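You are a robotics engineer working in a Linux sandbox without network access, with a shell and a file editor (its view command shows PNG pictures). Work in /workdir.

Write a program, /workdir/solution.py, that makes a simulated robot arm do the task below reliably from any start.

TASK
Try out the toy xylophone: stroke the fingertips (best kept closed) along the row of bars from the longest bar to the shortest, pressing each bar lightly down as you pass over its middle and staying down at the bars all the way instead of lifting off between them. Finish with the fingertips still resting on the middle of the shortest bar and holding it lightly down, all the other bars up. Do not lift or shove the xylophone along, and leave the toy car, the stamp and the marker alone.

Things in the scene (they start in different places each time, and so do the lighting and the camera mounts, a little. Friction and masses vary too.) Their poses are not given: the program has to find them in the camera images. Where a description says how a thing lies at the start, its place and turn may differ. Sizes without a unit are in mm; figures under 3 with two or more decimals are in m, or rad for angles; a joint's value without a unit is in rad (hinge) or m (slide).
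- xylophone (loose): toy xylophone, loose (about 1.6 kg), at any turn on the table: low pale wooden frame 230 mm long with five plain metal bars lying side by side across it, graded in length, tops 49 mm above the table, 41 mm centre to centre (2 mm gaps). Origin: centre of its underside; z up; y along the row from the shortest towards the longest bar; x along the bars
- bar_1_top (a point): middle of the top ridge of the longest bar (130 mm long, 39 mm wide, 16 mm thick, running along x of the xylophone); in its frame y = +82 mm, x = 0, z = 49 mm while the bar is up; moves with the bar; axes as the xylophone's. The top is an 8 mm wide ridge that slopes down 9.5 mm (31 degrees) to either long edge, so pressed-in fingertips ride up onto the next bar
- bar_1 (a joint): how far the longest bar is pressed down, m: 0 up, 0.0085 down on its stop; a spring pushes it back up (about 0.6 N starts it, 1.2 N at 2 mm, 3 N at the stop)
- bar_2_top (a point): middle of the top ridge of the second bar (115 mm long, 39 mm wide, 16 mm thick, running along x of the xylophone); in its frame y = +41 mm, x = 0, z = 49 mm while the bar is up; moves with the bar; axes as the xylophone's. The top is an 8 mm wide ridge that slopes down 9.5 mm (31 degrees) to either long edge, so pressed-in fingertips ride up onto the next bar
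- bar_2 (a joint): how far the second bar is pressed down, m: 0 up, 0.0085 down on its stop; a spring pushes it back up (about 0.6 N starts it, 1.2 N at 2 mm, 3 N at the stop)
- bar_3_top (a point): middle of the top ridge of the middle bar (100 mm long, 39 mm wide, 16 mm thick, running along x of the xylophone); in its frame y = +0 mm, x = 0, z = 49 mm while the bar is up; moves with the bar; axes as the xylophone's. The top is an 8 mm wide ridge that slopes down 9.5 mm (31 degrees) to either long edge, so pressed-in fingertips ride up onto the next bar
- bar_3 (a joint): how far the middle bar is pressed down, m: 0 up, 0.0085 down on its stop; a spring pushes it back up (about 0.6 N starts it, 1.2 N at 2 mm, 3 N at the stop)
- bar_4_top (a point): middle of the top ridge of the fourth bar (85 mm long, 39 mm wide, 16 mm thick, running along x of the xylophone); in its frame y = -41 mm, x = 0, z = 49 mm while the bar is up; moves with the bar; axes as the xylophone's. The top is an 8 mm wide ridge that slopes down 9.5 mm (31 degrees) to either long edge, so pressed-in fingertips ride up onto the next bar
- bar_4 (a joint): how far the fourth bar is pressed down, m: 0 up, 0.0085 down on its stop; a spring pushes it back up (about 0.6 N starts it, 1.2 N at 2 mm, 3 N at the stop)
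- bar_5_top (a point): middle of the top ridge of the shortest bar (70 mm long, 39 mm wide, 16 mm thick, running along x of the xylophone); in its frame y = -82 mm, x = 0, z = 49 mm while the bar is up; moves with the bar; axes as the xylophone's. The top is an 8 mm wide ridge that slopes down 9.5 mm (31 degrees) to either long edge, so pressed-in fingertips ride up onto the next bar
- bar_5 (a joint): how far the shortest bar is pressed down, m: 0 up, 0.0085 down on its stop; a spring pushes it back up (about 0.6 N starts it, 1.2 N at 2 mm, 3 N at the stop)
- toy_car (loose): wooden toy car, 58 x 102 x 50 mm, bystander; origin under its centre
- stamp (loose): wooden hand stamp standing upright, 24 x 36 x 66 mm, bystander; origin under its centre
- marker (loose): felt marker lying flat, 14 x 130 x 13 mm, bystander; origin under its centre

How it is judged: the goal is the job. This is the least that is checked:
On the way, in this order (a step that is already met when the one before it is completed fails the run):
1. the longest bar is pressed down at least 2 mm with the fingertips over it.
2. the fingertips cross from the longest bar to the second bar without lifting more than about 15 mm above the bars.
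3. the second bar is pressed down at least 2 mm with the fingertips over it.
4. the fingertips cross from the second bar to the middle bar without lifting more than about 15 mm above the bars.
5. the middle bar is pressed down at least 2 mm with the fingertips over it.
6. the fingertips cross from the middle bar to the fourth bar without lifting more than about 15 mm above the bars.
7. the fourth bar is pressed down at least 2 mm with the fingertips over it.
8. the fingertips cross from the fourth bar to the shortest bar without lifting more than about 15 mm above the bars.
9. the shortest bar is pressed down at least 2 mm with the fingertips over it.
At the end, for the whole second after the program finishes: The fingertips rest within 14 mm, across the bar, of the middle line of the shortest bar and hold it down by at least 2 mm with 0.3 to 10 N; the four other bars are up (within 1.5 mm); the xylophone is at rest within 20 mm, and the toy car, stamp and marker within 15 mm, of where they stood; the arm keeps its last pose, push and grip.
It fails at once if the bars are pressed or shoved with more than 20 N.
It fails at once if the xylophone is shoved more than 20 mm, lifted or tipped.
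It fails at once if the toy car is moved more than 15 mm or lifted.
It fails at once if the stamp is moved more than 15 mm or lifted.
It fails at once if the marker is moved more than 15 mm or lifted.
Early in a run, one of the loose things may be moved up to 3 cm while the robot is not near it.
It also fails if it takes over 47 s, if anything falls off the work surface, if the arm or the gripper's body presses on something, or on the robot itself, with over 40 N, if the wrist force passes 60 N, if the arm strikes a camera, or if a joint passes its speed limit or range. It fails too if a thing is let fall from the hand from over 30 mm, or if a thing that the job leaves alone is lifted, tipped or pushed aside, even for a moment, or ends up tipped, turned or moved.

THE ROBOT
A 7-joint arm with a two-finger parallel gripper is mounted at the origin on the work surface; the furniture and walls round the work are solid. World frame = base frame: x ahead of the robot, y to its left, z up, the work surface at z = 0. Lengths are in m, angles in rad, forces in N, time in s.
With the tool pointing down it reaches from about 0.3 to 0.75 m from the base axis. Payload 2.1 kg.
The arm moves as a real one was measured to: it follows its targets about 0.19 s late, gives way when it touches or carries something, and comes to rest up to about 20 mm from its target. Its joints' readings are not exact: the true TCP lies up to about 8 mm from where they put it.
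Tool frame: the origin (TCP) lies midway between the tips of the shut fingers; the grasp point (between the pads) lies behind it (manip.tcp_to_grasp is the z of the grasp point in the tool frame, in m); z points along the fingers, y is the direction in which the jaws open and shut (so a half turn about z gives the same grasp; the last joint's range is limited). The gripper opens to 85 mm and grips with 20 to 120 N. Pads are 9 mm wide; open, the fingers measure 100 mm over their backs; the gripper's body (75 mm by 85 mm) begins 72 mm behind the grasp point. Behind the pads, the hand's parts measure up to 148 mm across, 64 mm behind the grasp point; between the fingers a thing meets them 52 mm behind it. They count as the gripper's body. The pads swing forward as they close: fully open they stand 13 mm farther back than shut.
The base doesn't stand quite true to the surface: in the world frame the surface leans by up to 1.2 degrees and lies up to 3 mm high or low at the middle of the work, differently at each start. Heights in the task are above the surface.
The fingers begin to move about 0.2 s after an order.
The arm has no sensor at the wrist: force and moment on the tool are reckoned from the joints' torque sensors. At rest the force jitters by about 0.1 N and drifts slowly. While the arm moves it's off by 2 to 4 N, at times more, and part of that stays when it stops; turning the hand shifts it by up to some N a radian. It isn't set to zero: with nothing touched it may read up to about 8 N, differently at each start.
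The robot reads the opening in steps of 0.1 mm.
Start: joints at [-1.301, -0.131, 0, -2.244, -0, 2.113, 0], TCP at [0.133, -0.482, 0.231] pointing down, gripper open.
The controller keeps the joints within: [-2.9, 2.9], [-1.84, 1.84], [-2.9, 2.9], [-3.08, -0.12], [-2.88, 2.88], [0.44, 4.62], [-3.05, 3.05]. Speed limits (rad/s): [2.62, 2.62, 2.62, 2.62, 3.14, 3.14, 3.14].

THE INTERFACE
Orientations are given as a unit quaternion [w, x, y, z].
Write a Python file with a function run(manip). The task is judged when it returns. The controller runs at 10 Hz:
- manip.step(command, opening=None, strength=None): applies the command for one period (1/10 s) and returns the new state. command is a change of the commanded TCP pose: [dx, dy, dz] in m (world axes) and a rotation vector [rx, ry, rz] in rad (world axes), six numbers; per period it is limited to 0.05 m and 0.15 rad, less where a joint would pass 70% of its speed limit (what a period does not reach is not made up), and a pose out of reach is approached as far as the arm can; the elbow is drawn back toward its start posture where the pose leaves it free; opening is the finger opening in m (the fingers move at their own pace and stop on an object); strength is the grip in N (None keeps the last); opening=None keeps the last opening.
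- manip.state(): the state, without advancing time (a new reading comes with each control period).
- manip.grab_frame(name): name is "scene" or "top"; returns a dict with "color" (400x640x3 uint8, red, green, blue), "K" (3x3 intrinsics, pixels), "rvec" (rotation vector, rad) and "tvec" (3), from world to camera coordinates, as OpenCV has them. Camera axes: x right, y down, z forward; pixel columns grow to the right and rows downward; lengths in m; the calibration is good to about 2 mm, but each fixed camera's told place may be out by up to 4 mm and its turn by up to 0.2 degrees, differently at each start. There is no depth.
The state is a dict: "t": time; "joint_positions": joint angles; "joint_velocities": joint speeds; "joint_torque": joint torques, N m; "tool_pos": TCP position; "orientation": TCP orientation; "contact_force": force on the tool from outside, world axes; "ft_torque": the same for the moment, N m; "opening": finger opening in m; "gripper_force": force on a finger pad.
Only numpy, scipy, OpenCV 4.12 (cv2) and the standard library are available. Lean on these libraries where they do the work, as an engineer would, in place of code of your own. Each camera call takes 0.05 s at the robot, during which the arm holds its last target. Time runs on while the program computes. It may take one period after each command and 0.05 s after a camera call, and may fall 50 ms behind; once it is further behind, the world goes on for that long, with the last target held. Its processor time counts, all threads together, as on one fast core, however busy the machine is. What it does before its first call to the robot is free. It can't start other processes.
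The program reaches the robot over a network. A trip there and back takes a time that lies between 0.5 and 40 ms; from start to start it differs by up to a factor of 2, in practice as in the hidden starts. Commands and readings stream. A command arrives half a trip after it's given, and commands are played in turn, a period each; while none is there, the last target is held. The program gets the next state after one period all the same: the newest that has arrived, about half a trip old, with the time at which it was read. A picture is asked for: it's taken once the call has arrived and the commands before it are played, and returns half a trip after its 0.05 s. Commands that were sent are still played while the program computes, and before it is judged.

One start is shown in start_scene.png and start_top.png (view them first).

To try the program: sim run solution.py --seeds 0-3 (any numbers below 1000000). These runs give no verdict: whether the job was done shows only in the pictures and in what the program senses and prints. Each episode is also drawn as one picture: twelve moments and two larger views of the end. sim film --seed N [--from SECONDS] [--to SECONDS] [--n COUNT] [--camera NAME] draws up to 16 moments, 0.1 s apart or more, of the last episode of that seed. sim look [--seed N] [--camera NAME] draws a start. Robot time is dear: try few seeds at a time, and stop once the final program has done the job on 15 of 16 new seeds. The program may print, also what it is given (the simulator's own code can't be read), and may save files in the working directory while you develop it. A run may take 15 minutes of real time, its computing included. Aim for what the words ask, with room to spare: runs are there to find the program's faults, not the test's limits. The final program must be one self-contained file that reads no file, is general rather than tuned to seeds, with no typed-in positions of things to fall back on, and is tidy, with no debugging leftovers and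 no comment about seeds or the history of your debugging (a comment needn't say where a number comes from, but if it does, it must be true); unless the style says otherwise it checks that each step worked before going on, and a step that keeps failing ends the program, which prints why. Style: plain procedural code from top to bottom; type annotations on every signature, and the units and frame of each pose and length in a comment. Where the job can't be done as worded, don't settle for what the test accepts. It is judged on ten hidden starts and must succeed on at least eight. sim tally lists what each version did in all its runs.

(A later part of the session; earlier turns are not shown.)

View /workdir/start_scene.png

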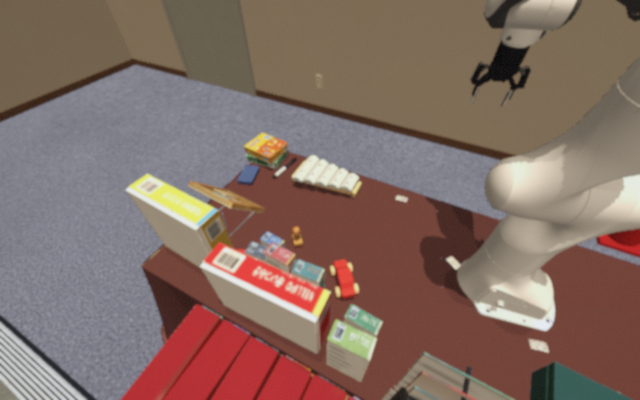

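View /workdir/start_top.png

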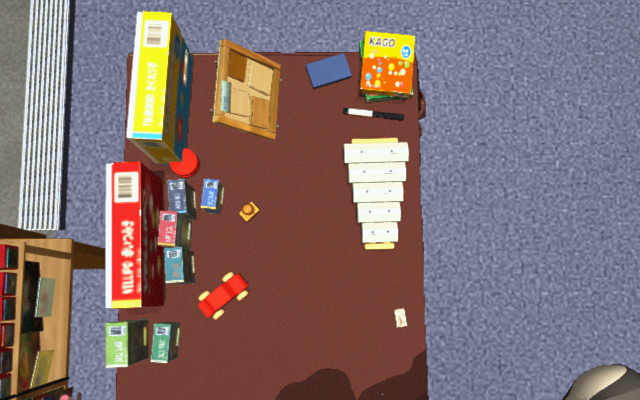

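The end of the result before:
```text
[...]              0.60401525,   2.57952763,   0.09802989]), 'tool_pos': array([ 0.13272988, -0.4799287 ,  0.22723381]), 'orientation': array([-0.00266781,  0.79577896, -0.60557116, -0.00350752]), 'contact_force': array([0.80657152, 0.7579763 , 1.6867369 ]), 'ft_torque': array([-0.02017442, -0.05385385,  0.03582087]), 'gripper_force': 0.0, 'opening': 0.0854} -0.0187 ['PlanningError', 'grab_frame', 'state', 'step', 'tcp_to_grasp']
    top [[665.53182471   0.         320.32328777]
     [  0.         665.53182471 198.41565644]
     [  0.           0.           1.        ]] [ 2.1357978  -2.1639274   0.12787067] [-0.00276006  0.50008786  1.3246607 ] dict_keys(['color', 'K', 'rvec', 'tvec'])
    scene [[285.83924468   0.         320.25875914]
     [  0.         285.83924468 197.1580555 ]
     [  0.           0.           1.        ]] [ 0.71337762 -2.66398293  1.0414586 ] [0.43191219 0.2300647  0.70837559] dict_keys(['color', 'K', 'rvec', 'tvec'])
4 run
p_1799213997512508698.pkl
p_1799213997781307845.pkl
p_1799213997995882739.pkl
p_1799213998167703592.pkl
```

```bash
cd /workdir; cat > v.py <<'E'
import pickle,glob,cv2,numpy as np
rows=[]
for p in sorted(glob.glob('data/p_*')):
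    f,s=pickle.load(open(p,'rb'))
    t=f['top']; R=cv2.Rodrigues(t['rvec'])[0]; C=-R.T@t['tvec']; print(C)
    c=f['scene']; R2=cv2.Rodrigues(c['rvec'])[0]; print(-R2.T@c['tvec'])
    for uv in [(140,50),(430,50),(430,390),(360,190),(150,230),(170,80),(260,80),(400,60)]:
        d=R.T@np.linalg.solve(t['K'],[*uv,1]); print(uv,(C-d*C[2]/d[2]).round(3),end=' ')
    print()
    a=cv2.resize(t['color'][90:280,265:455],None,fx=3,fy=3,interpolation=cv2.INTER_CUBIC)
    b=cv2.resize(c['color'][110:300,240:430],None,fx=3,fy=3,interpolation=cv2.INTER_CUBIC)
    rows.append(np.vstack([a,b]))
cv2.imwrite('m.png',np.hstack(rows[:3])[...,::-1])
E
python3 v.py
```

View /workdir/m.png

```text
[ 0.33234901 -0.0327955   1.38692074]
[0.21678719 0.46834333 0.68433204]
(140, 50) [0.844 0.372 0.   ] (430, 50) [ 0.822 -0.256  0.   ] (430, 390) [ 0.11  -0.221  0.   ] (360, 190) [ 0.522 -0.094  0.   ] (150, 230) [0.452 0.349 0.   ] (170, 80) [0.775 0.307 0.   ] (260, 80) [ 0.768  0.112 -0.   ] (400, 60) [ 0.802 -0.19   0.   ] 
[ 0.32530143 -0.02204177  1.37786596]
[0.21458556 0.48510965 0.67815599]
(140, 50) [0.832 0.376 0.   ] (430, 50) [ 0.822 -0.248  0.   ] (430, 390) [ 0.113 -0.225  0.   ] (360, 190) [ 0.521 -0.092  0.   ] (150, 230) [0.443 0.346 0.   ] (170, 80) [0.764 0.31  0.   ] (260, 80) [0.761 0.117 0.   ] (400, 60) [ 0.801 -0.183  0.   ] 
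[ 0.37528147 -0.00547992  1.36383902]
[0.24969598 0.49825298 0.676849  ]
(140, 50) [0.81  0.353 0.   ] (430, 50) [ 0.8   -0.254  0.   ] (430, 390) [ 0.101 -0.231  0.   ] (360, 190) [ 0.508 -0.1    0.   ] (150, 230) [0.433 0.332 0.   ] (170, 80) [0.745 0.291 0.   ] (260, 80) [0.742 0.103 0.   ] (400, 60) [ 0.78 -0.19  0.  ] 
[ 0.35093726 -0.01074741  1.36735774]
[0.22344428 0.47220951 0.67683867]
(140, 50) [0.843 0.389 0.   ] (430, 50) [ 0.843 -0.23   0.   ] (430, 390) [ 0.14  -0.218  0.   ] (360, 190) [ 0.542 -0.08   0.   ] (150, 230) [0.458 0.353 0.   ] (170, 80) [0.777 0.322 0.   ] (260, 80) [0.777 0.131 0.   ] (400, 60) [ 0.821 -0.166  0.   ]
```

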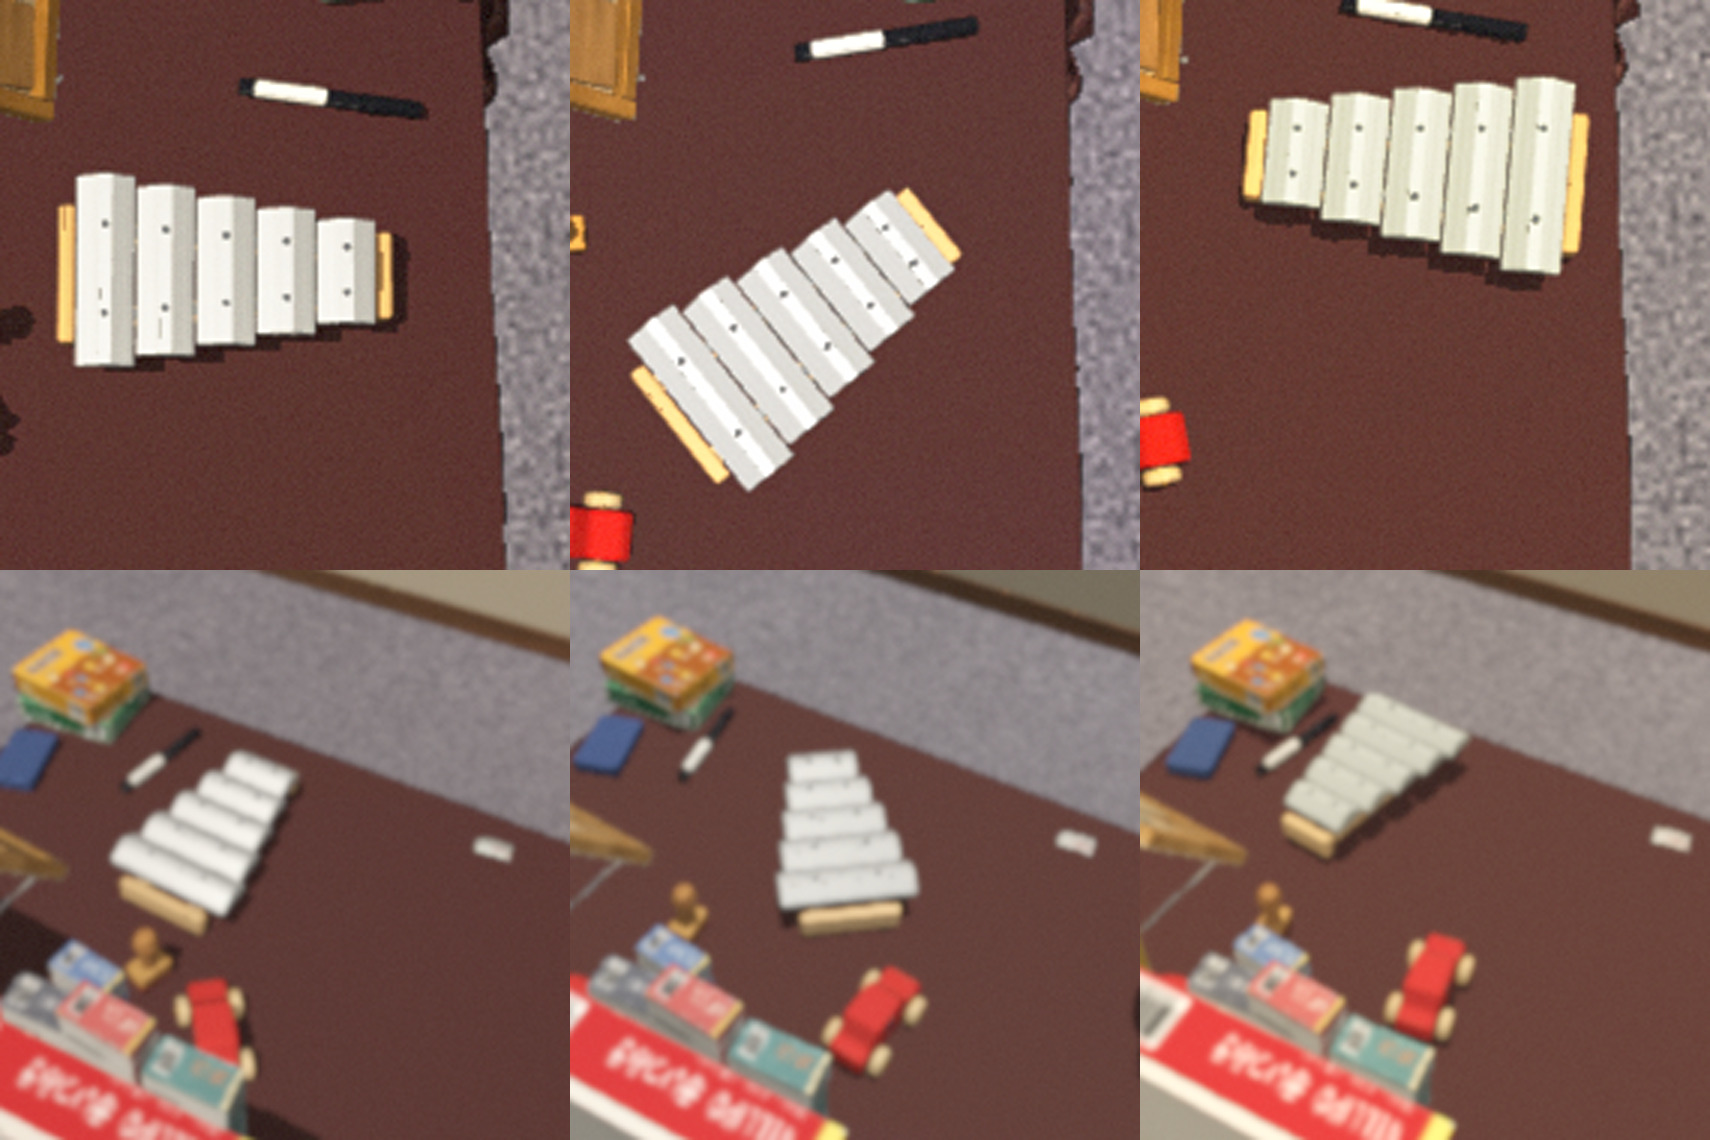

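```bash
cd /workdir; cat > vis.py <<'E'
import cv2, numpy as np
from scipy.optimize import least_squares
from scipy.ndimage import map_coordinates
BAR_Y=np.array([.082,.041,0,-.041,-.082]); BAR_L=np.array([.13,.115,.1,.085,.07]); BAR_W=.039
RIDGE_Z=.049; EDGE_Z=.0395
def project(f,p):
    return cv2.projectPoints(np.asarray(p,float).reshape(-1,3),f['rvec'],f['tvec'],f['K'],None)[0][:,0]
def to_world(pose,p):
    c,s=np.cos(pose[2]),np.sin(pose[2])
    return np.asarray(p)@np.array([[c,s,0],[-s,c,0],[0,0,1]])+[pose[0],pose[1],0]
def paleness(f):
    return f['color'].min(axis=2).astype(np.float32)
def coarse(f):
    cell=.004; x0,y0=.2,-.55
    X,Y=np.meshgrid(np.arange(x0,.9,cell),np.arange(y0,.55,cell),indexing='ij')
    R=cv2.Rodrigues(f['rvec'])[0]
    h=(np.stack([X,Y,np.full_like(X,EDGE_Z)],-1)@R.T+f['tvec'])@f['K'].T
    uv=(h[...,:2]/h[...,2:]).astype(np.float32)
    plan=cv2.remap(cv2.GaussianBlur(paleness(f),(0,0),1),uv,None,cv2.INTER_LINEAR,borderMode=cv2.BORDER_REPLICATE)
    n=34
    gx,gy=np.meshgrid(*[np.arange(-n,n+1)*cell]*2,indexing='ij')
    best=(-1,None)
    for a in np.radians(np.arange(0,360,6)):
        lx=gx*np.cos(a)+gy*np.sin(a); ly=-gx*np.sin(a)+gy*np.cos(a)
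        t=((abs(ly)<.1015)&(abs(lx)<.05+ly*(.0075/.041))).astype(np.float32)
        r=cv2.matchTemplate(plan,t,cv2.TM_CCOEFF_NORMED)
        _,v,_,(j,i)=cv2.minMaxLoc(r)
        if v>best[0]: best=(v,np.array([x0+(i+n)*cell,y0+(j+n)*cell,a]))
    return best
def outline():
    P=[];N=[]
    for y,l in zip(BAR_Y,BAR_L):
        for sx in(-1,1):
            for dy in np.linspace(-.013,.013,5):
                P.append([sx*l/2,y+dy,RIDGE_Z-max(0,abs(dy)-.004)*.0095/.0155]);N.append([sx,0,0])
    for sy,k in((1,0),(-1,4)):
        for x in np.linspace(-.44,.44,14)*BAR_L[k]:
            P.append([x,BAR_Y[k]+sy*BAR_W/2,EDGE_Z]);N.append([0,sy,0])
    return np.array(P),np.array(N,float)
def refine(f,pose):
    img=paleness(f); P,N=outline()
    for reach in(.010,.005):
        off=np.linspace(-reach,reach,41)
        pts=to_world(pose,P[:,None]+off[None,:,None]*N[:,None])
        uv=project(f,pts)
        prof=map_coordinates(cv2.GaussianBlur(img,(0,0),.7),uv.T[::-1],order=3,mode='nearest').reshape(len(P),-1)
        drop=-np.gradient(prof,off,axis=1)
        k=drop.argmax(1); edge=pts[np.arange(len(P)),k]
        def res(q):
            loc=to_world([0,0,-q[2]],edge-[q[0],q[1],0])
            return ((loc-P)*N).sum(1)-q[3]
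        r=least_squares(res,[*pose,0],loss='cauchy',f_scale=.001); pose=r.x[:3]
    return pose,r.x[3],(abs(r.fun)<.0015).mean(),np.std(r.fun)
if __name__=='__main__':
    import glob,pickle,time
    out=[]
    for p in sorted(glob.glob('data/p_*')):
        f,s=pickle.load(open(p,'rb'));t0=time.process_time()
        v,q=coarse(f['top']);t1=time.process_time();r=refine(f['top'],q);print(v,q,r,t1-t0,time.process_time()-t1, refine(f['scene'],r[0]))
        col=[]
        for n in f:
            im=cv2.resize(f[n]['color'],None,fx=4,fy=4,interpolation=cv2.INTER_CUBIC)
            for u in project(f[n],to_world(r[0],outline()[0])): cv2.circle(im,tuple(((u+.5)*4-.5).round().astype(int)),1,(0,0,255),-1)
            c=(project(f[n],to_world(r[0],[0,0,.04]))[0]*4).astype(int)
            col.append(im[c[1]-240:c[1]+240,c[0]-240:c[0]+240])
        out.append(np.vstack(col))
    cv2.imwrite('m.png',np.hstack(out)[...,::-1])
E
python3 vis.py
```

View /workdir/m.png

```text
0.9294454455375671 [ 0.54 -0.05  0.  ] (array([ 0.53890387, -0.05173635, -0.03821574]), np.float64(0.00041801426557417574), np.float64(1.0), np.float64(0.0003498445003726538)) 0.135238961 0.038471359999999954 (array([ 0.53195612, -0.04070083, -0.03621562]), np.float64(0.0026466037519167454), np.float64(0.7948717948717948), np.float64(0.001920358991720224))
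0.944412350654602 [ 0.5        -0.054       0.62831853] (array([ 0.50138727, -0.05530869,  0.66233674]), np.float64(0.00030040781829563594), np.float64(1.0), np.float64(0.0004335804119088381)) 0.07844123300000017 0.03425666500000002 (array([ 0.50270427, -0.05050032,  0.65856497]), np.float64(0.002390681137842214), np.float64(0.9102564102564102), np.float64(0.0009240220944124836))
0.9335463047027588 [ 0.596     -0.094      3.0368729] (array([ 0.59577109, -0.09307582,  3.0298007 ]), np.float64(-3.608529770787497e-05), np.float64(1.0), np.float64(0.0004177388022851475)) 0.07858925100000014 0.034200185999999855 (array([ 0.5986049 , -0.09119632,  3.03334145]), np.float64(0.0009776966158975924), np.float64(0.6025641025641025), np.float64(0.0017323826043097155))
0.9529610276222229 [ 0.52       -0.062       2.30383461] (array([ 0.51907913, -0.06290255,  2.2682254 ]), np.float64(0.0006015965432453199), np.float64(1.0), np.float64(0.0003208421105334892)) 0.09801840299999998 0.03652076900000001 (array([ 0.50727732, -0.06464888,  2.26328258]), np.float64(0.004711809407731769), np.float64(0.7307692307692307), np.float64(0.002474551077795987))
```

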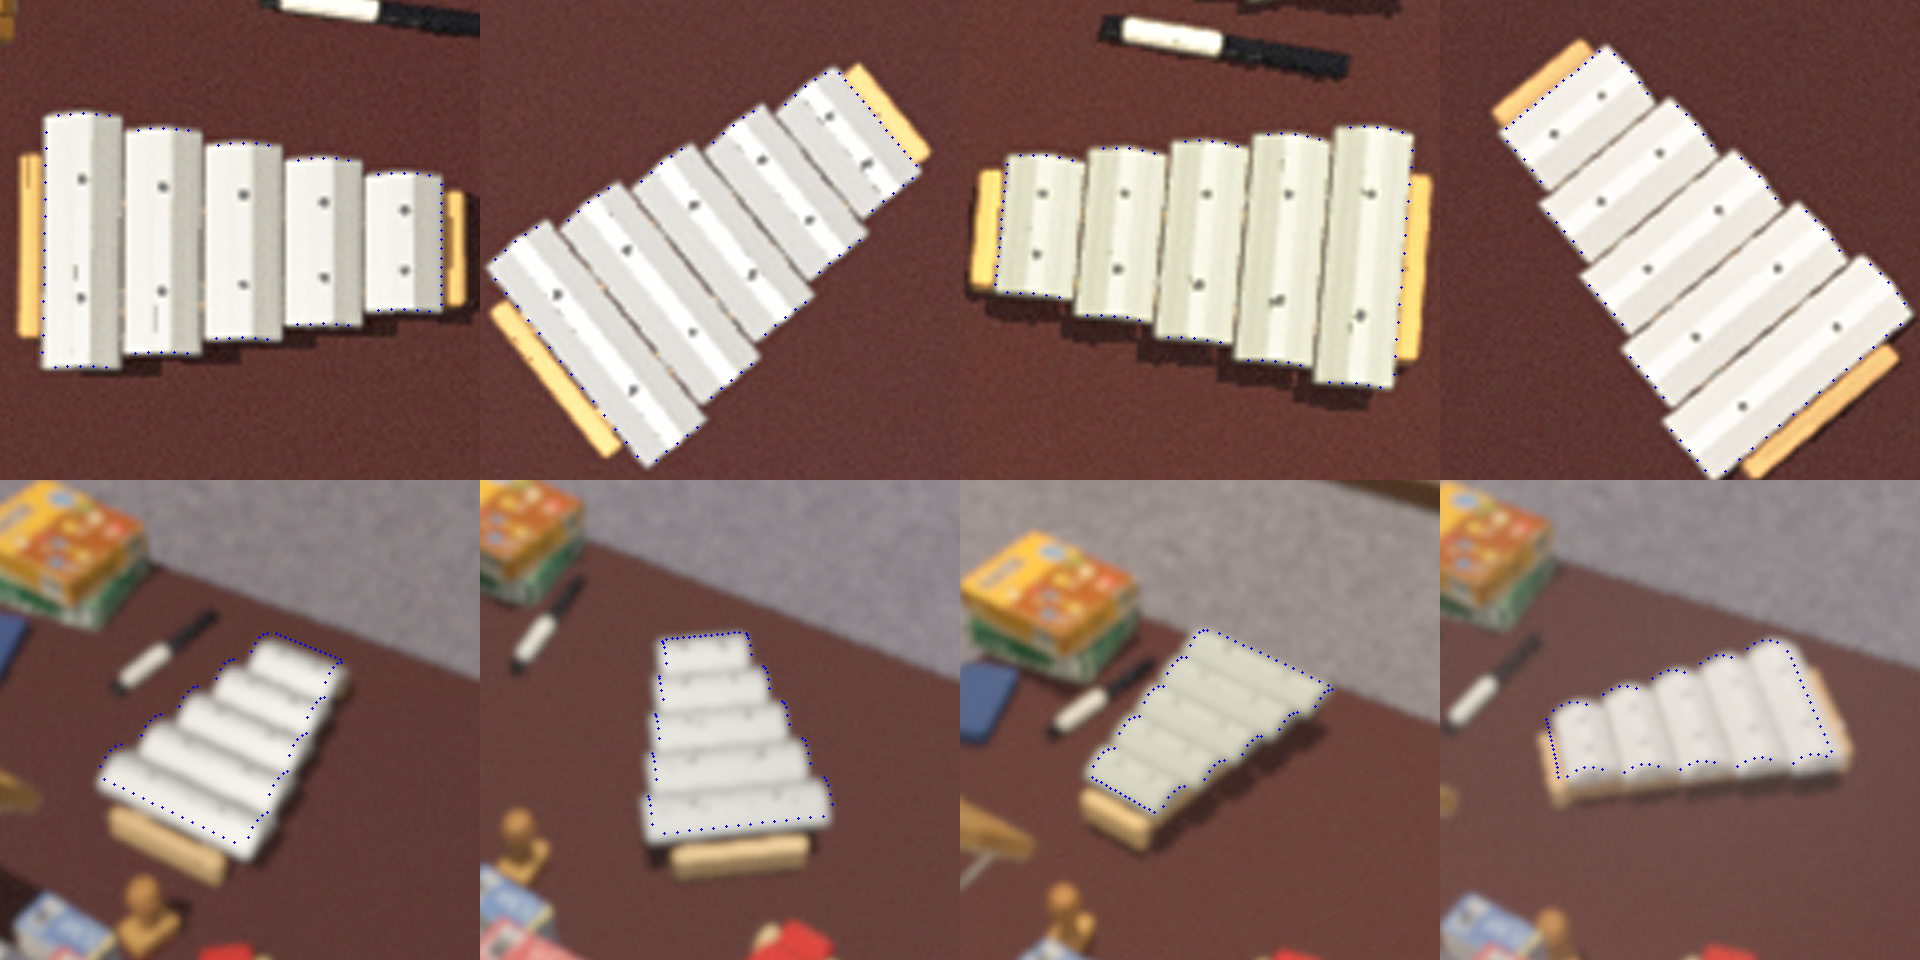

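```bash
cd /workdir; (sed '/^if __name__/,$d' vis.py; cat <<'E'
import pickle,time
from scipy.spatial.transform import Rotation as Rot
def run(m):
    log=[];fr=[]
    def snap(tag): fr.append((tag,m.state(),{n:m.grab_frame(n) for n in('top','scene')}))
    snap('start'); f=fr[0][2]['top']
    pose=refine(f,coarse(f)[1])[0]; print(pose)
    s=m.state(); cmd=s['tool_pos'].copy(); R0=Rot.from_quat(s['orientation'],scalar_first=True)
    def step(p,rv=np.zeros(3),tag='',ref=None):
        nonlocal cmd,s
        s=m.step(np.r_[p-cmd,rv],opening=0,strength=40); cmd=p.copy(); log.append((tag,cmd,cmd if ref is None else ref,s))
    tgt=to_world(pose,[0,.082,.09])
    ya=np.arctan2(*R0.as_matrix()[[1,0],0]); nat=ya+np.arctan2(tgt[1],tgt[0])-np.arctan2(cmd[1],cmd[0])
    yaw=nat+(pose[2]+np.pi/2-nat+np.pi/2)%np.pi-np.pi/2
    R1=Rot.from_euler('xz',[np.pi,yaw]); rv=(R1*R0.inv()).as_rotvec()
    p0=cmd.copy(); up=tgt+[0,0,.1]; n=35; sm=lambda u:u*u*(3-2*u)
    for i in range(n): step(p0+(up-p0)*sm((i+1)/n),rv*(sm((i+1)/n)-sm(i/n)),'go')
    for i in range(15): step(up+(tgt-up)*sm((i+1)/15),tag='down')
    for i in range(8): step(tgt,tag='wait')
    snap('hover')
    for i in range(20):
        Re=(R1*Rot.from_quat(s['orientation'],scalar_first=True).inv()).as_rotvec()
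        step(cmd+.2*(tgt-s['tool_pos']),.15*Re,tag='int',ref=tgt)
    snap('hover2')
    ref=tgt.copy(); F0=s['contact_force'][2]
    for i in range(100):
        ref=ref-[0,0,.001]; e=(ref-s['tool_pos'])*[1,1,0]
        step(cmd-[0,0,.001]+.2*e,tag='touch',ref=ref)
        if s['contact_force'][2]-F0>8 or s['tool_pos'][2]<.028: break
    for i in range(8): step(cmd,tag='hold',ref=ref)
    snap('pressed')
    zt=s['tool_pos'][2]+.003; ref=np.r_[ref[:2],zt]
    for i in range(20): step(cmd+.2*(ref-s['tool_pos']),tag='ease',ref=ref)
    d=to_world([0,0,pose[2]],[0,-1,0]); hist=[ref,ref]
    for i in range(110):
        ref=ref+d*.164/110; hist.append(ref)
        step(cmd+d*.164/110+.2*(hist[-3]-s['tool_pos']),tag='stroke',ref=ref)
        if i%27==0: snap('stroke')
    for i in range(15): step(cmd+.2*(ref-s['tool_pos']),tag='end',ref=ref)
    snap('end')
    pickle.dump((pose,log,fr),open(f'data/e_{pose[0]:.3f}_{pose[2]:.2f}.pkl','wb'))
E
) > exp.py; sim run exp.py --seeds 0-1; python3 -c "import matplotlib; print(matplotlib.__version__)"; ls data pics
```

```text
seed 0: ran (31.84 s)
  peaks (forces smoothed over 0.04 s; joint_speed as a share of its limit): {'wrist_N': 11.82, 'joint_speed': 0.15}
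  printed:
    [ 0.51907913 -0.06290255  2.2682254 ]
seed 1: ran (33.44 s)
  peaks (forces smoothed over 0.04 s; joint_speed as a share of its limit): {'wrist_N': 11.54, 'joint_speed': 0.2}
  printed:
    [ 0.59577109 -0.09307582  3.0298007 ]
seed 0 drawn, picture: /workdir/pics/film_6_0.png
seed 1 drawn, picture: /workdir/pics/film_6_1.png
2 run
data:
e_0.519_2.27.pkl
e_0.596_3.03.pkl
p_1799213997512508698.pkl
p_1799213997781307845.pkl
p_1799213997995882739.pkl
p_1799213998167703592.pkl

pics:
film_6_0.png
film_6_1.png
look_1.png
look_2.png
look_3.png
look_4.png
look_5.png
look_6.png
look_7.png
Traceback (most recent call last):
  File "<string>", line 1, in <module>
    import matplotlib; print(matplotlib.__version__)
    ^^^^^^^^^^^^^^^^^
ModuleNotFoundError: No module named 'matplotlib'
```

```bash
cd /workdir; cat > plot.py <<'E'
import cv2,numpy as np
COL=[(200,0,0),(0,140,0),(0,0,220),(0,0,0),(200,0,200)]
def panel(t,ys,title,W=900,H=230,lim=None):
    im=np.full((H,W,3),255,np.uint8); ys=[np.asarray(y) for y in ys]
    lo,hi=lim or (min(y.min() for y in ys),max(y.max() for y in ys)); hi+=1e-6
    X=lambda a:40+(a-t.min())/(t.max()-t.min())*(W-50); Y=lambda a:H-18-(a-lo)/(hi-lo)*(H-36)
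    def ticks(a,b,n):
        st=min(s for s in(.1,.2,.5,1,2,5,10,20,50,100,200) if (b-a)/s<=n); return np.arange(np.ceil(a/st)*st,b,st)
    for v in ticks(lo,hi,10): cv2.line(im,(40,int(Y(v))),(W,int(Y(v))),(220,)*3); cv2.putText(im,f'{v:.4g}',(0,int(Y(v))+4),0,.4,(0,0,0))
    for v in ticks(t.min(),t.max(),22): cv2.line(im,(int(X(v)),0),(int(X(v)),H-18),(220,)*3); cv2.putText(im,f'{v:.4g}',(int(X(v))-8,H-4),0,.4,(0,0,0))
    for y,c in zip(ys,COL): cv2.polylines(im,[(np.c_[X(t),Y(y)]*8).astype(np.int32)],False,c,1,cv2.LINE_AA,3)
    cv2.putText(im,title,(50,13),0,.5,(0,0,0)); return im
E
cat > a.py <<'E'
import pickle,glob,sys
from plot import *; from vis import *
cols=[];ims=[]
for p in sorted(glob.glob('data/e_*')):
    pose,log,fr=pickle.load(open(p,'rb')); log=log[45:]
    t=np.array([l[3]['t'] for l in log]); loc=lambda a:to_world([0,0,-pose[2]],np.array(a)-[*pose[:2],0])*1e3
    c=loc([l[1] for l in log]); r=loc([l[2] for l in log]); x=loc([l[3]['tool_pos'] for l in log]); F=to_world([0,0,-pose[2]],[l[3]['contact_force'] for l in log])
    print([(l[0],round(l[3]['t'],1)) for a,l in zip(log,log[1:]) if a[0]!=l[0]])
    cols.append(np.vstack([panel(t,[c[:,2],r[:,2],x[:,2]],'z cmd ref meas',lim=(10,100)),panel(t,(c-x).T,'cmd-meas'),panel(t,(r-x).T,'ref-meas',lim=(-8,8)),panel(t,F.T,'F local xyz'),panel(t,[x[:,1]],'y')]))
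    for n in('top','scene'):
        row=[]
        for tag,s,f in [fr[i] for i in(2,3,6,-1)]:
            im=cv2.resize(f[n]['color'],None,fx=4,fy=4,interpolation=cv2.INTER_CUBIC)
            u=project(f[n],s['tool_pos'])[0]; cv2.circle(im,tuple(((u+.5)*4-.5).round().astype(int)),2,(0,255,0),-1)
            c=(project(f[n],to_world(pose,[0,0,.06]))[0]*4).astype(int)
            row.append(im[c[1]-200:c[1]+200,c[0]-240:c[0]+240])
        ims.append(np.hstack(row))
cv2.imwrite('m.png',np.hstack(cols)); cv2.imwrite('m2.png',np.vstack(ims)[...,::-1])
E
python3 a.py
```

View /workdir/m.png

View /workdir/m2.png

View /workdir/pics/film_6_0.png

```text
[('wait', 5.3), ('int', 6.2), ('touch', 8.4), ('hold', 14.1), ('ease', 15.1), ('stroke', 17.1), ('end', 28.9)]
[('wait', 5.2), ('int', 6.2), ('touch', 8.4), ('hold', 15.8), ('ease', 16.7), ('stroke', 18.7), ('end', 30.6)]
```

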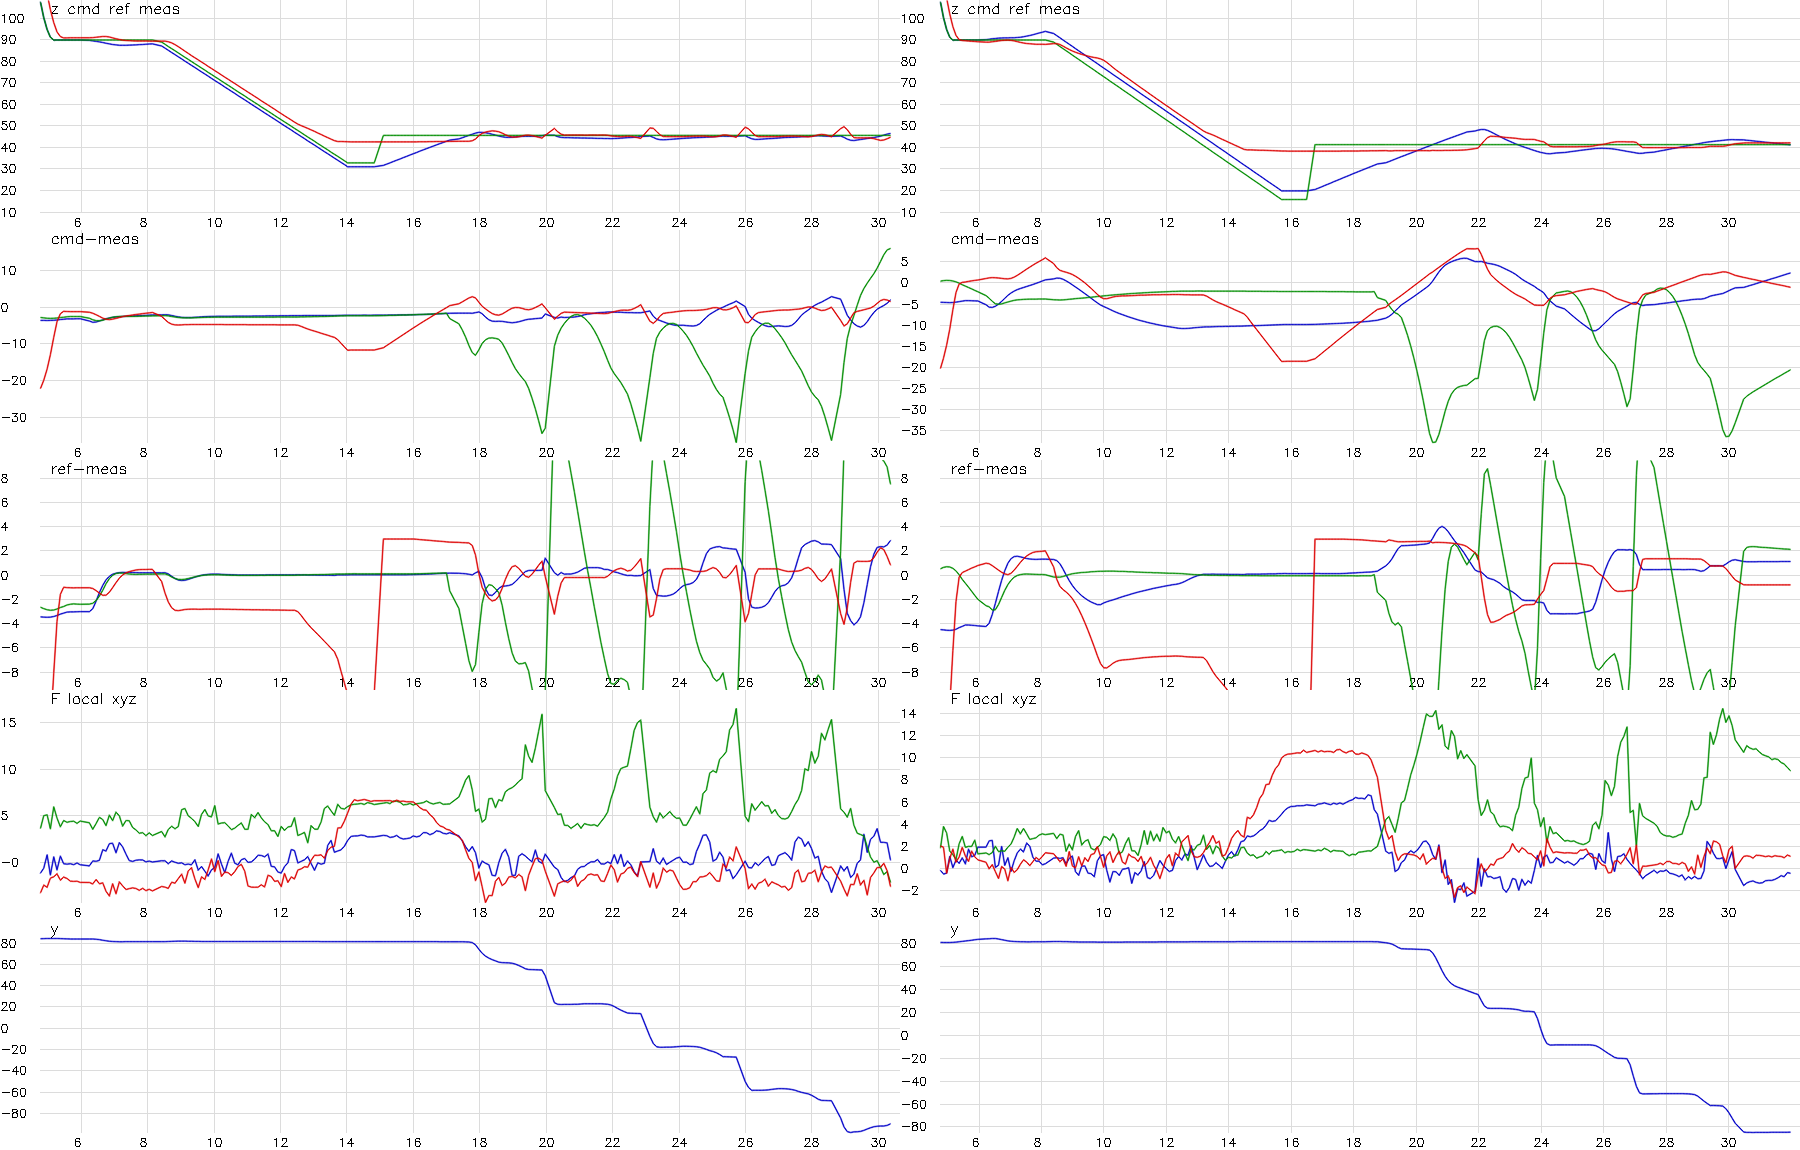

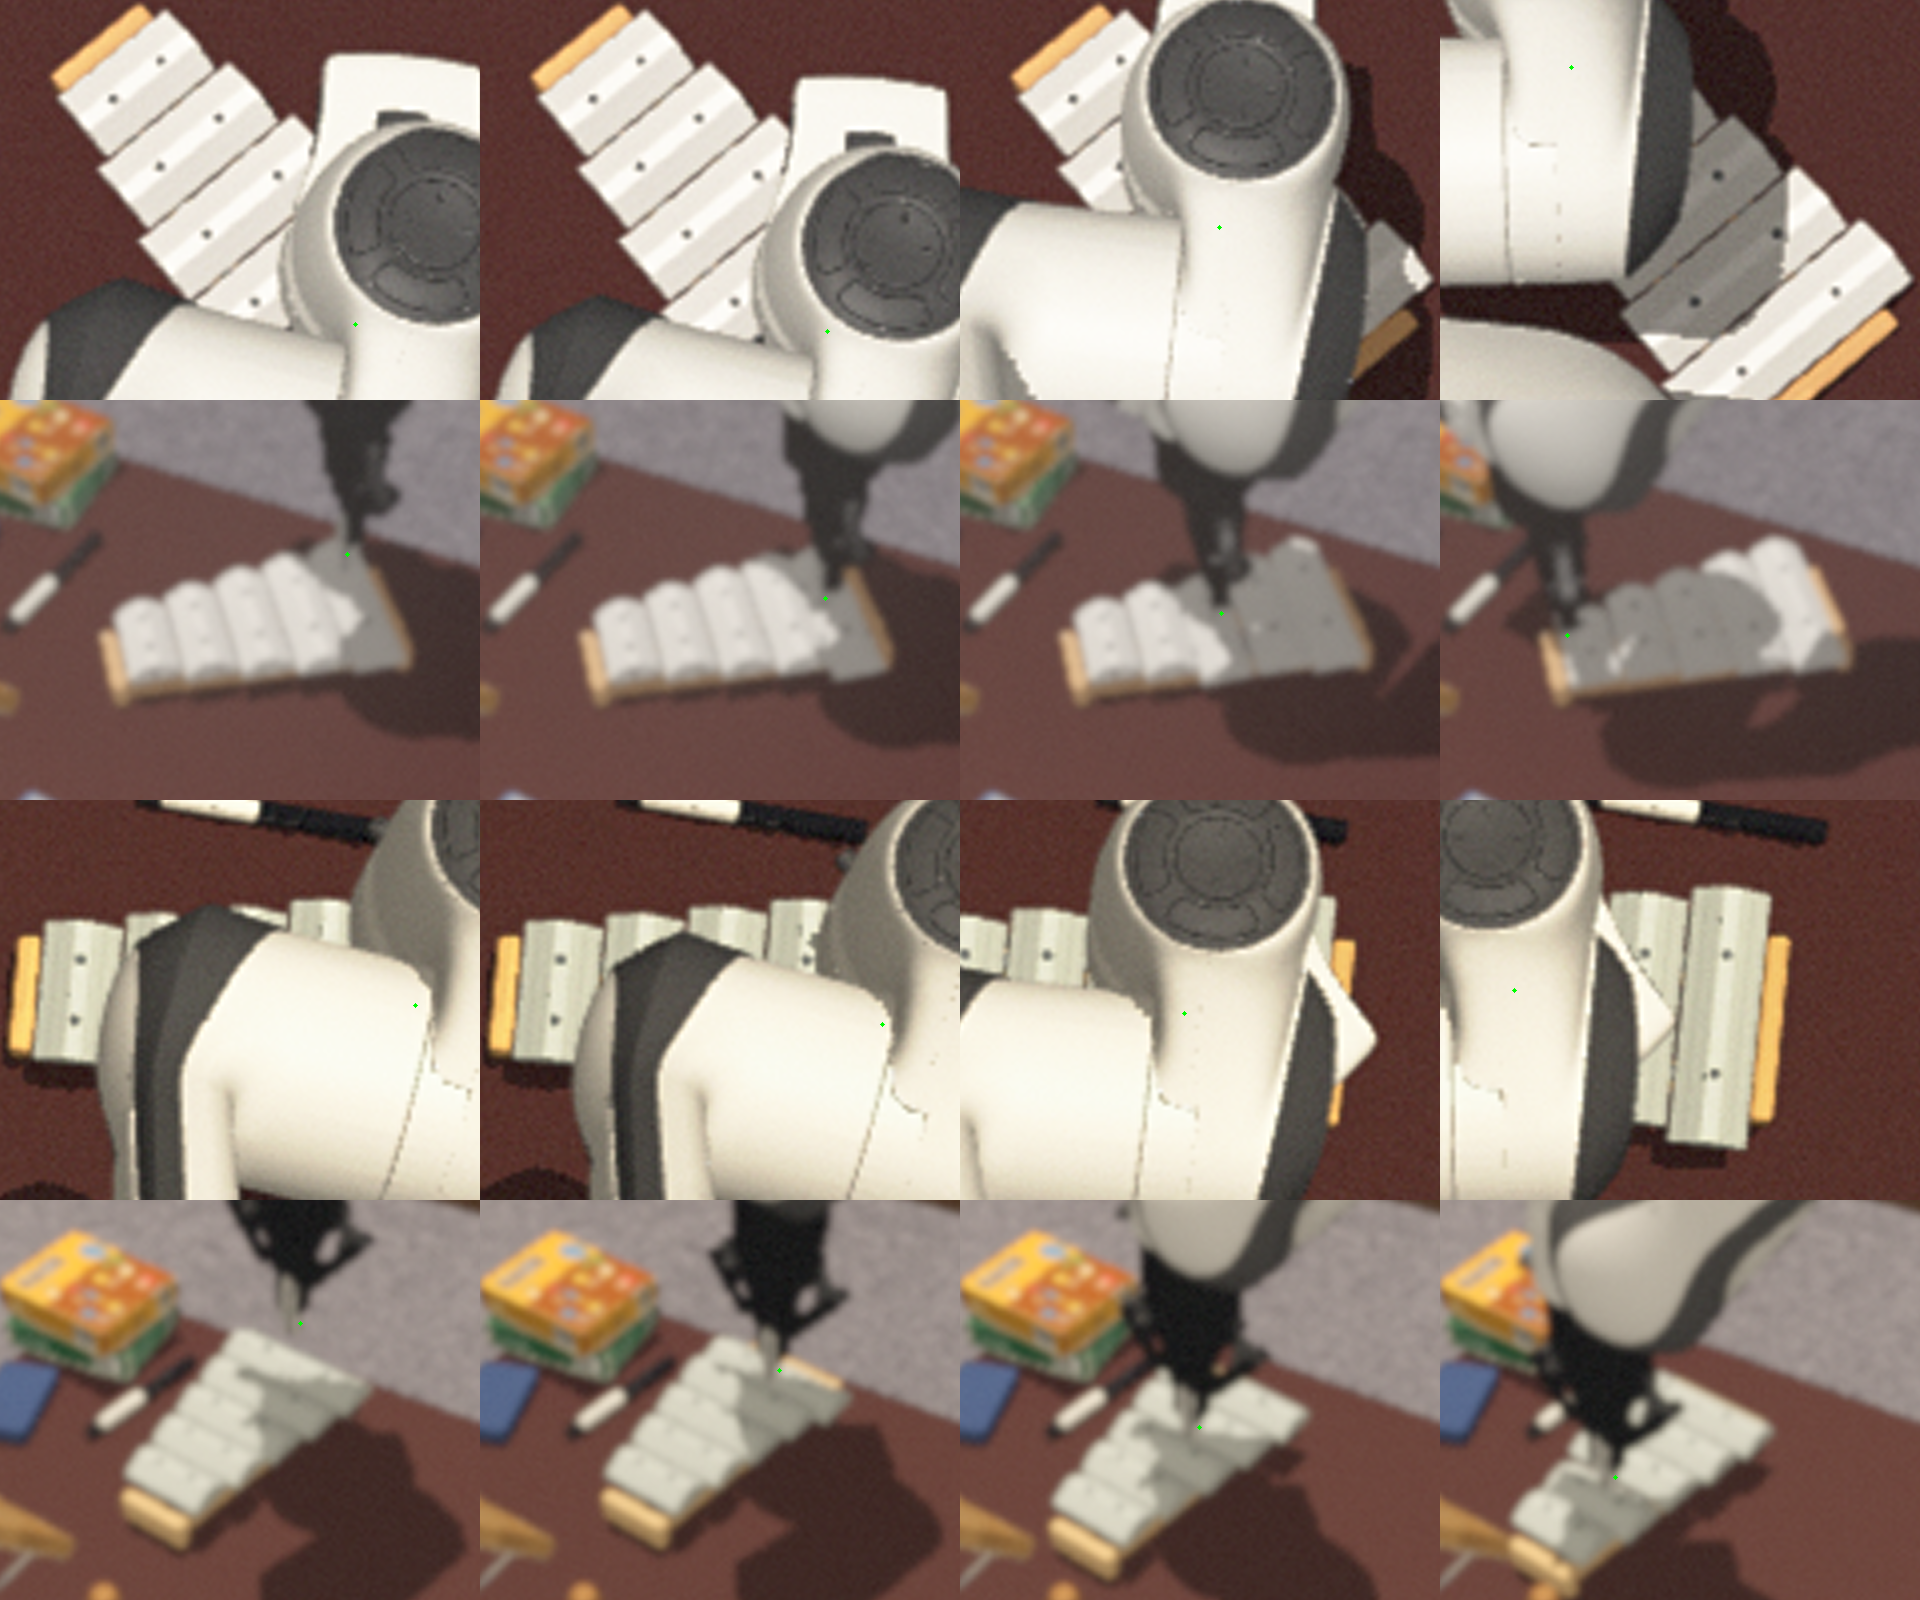

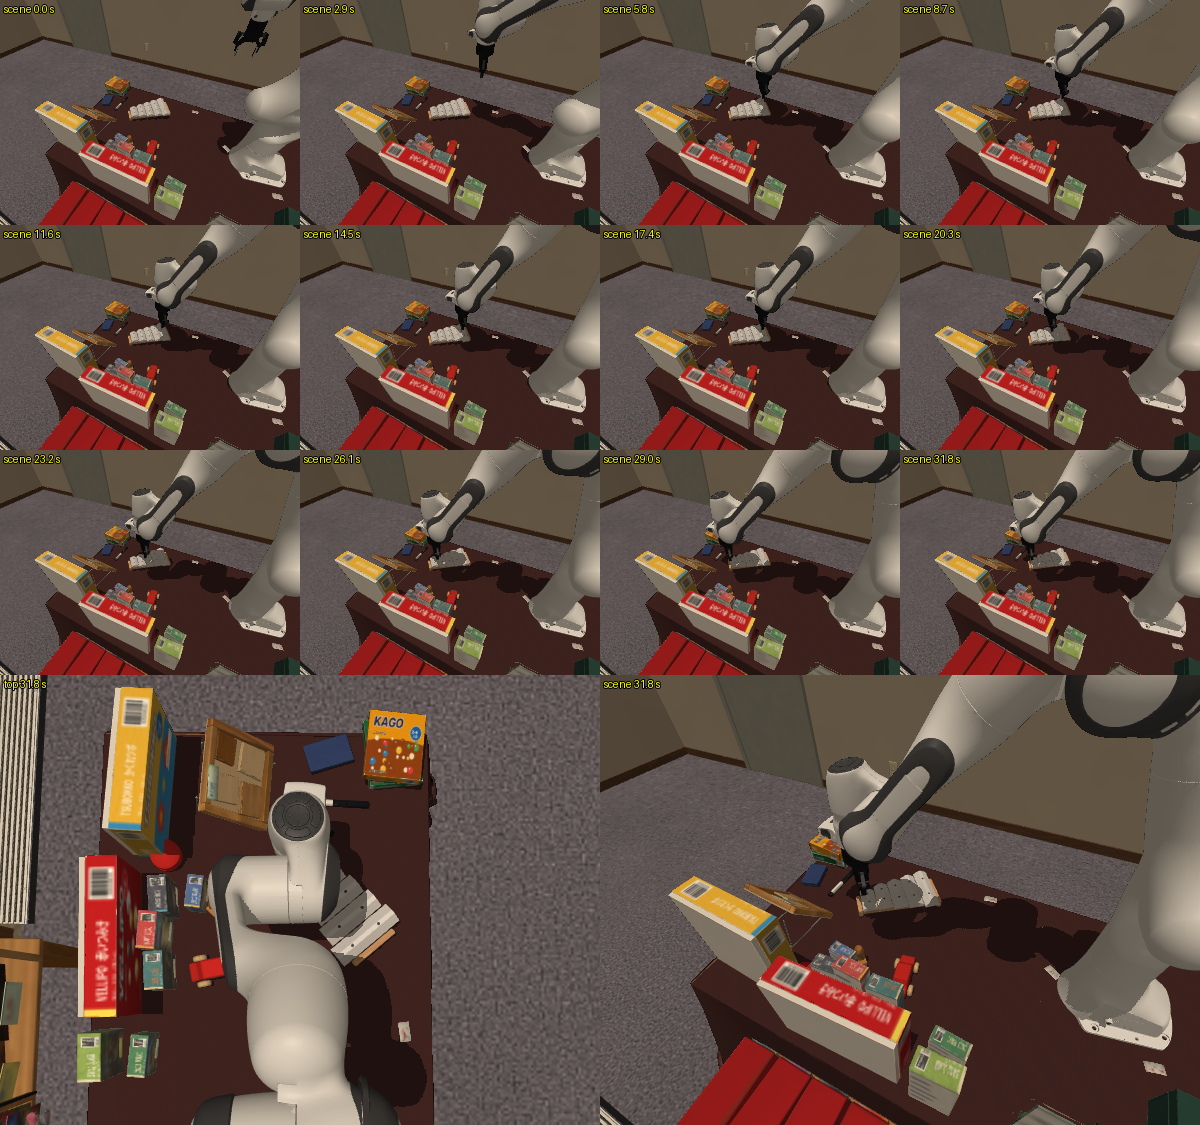

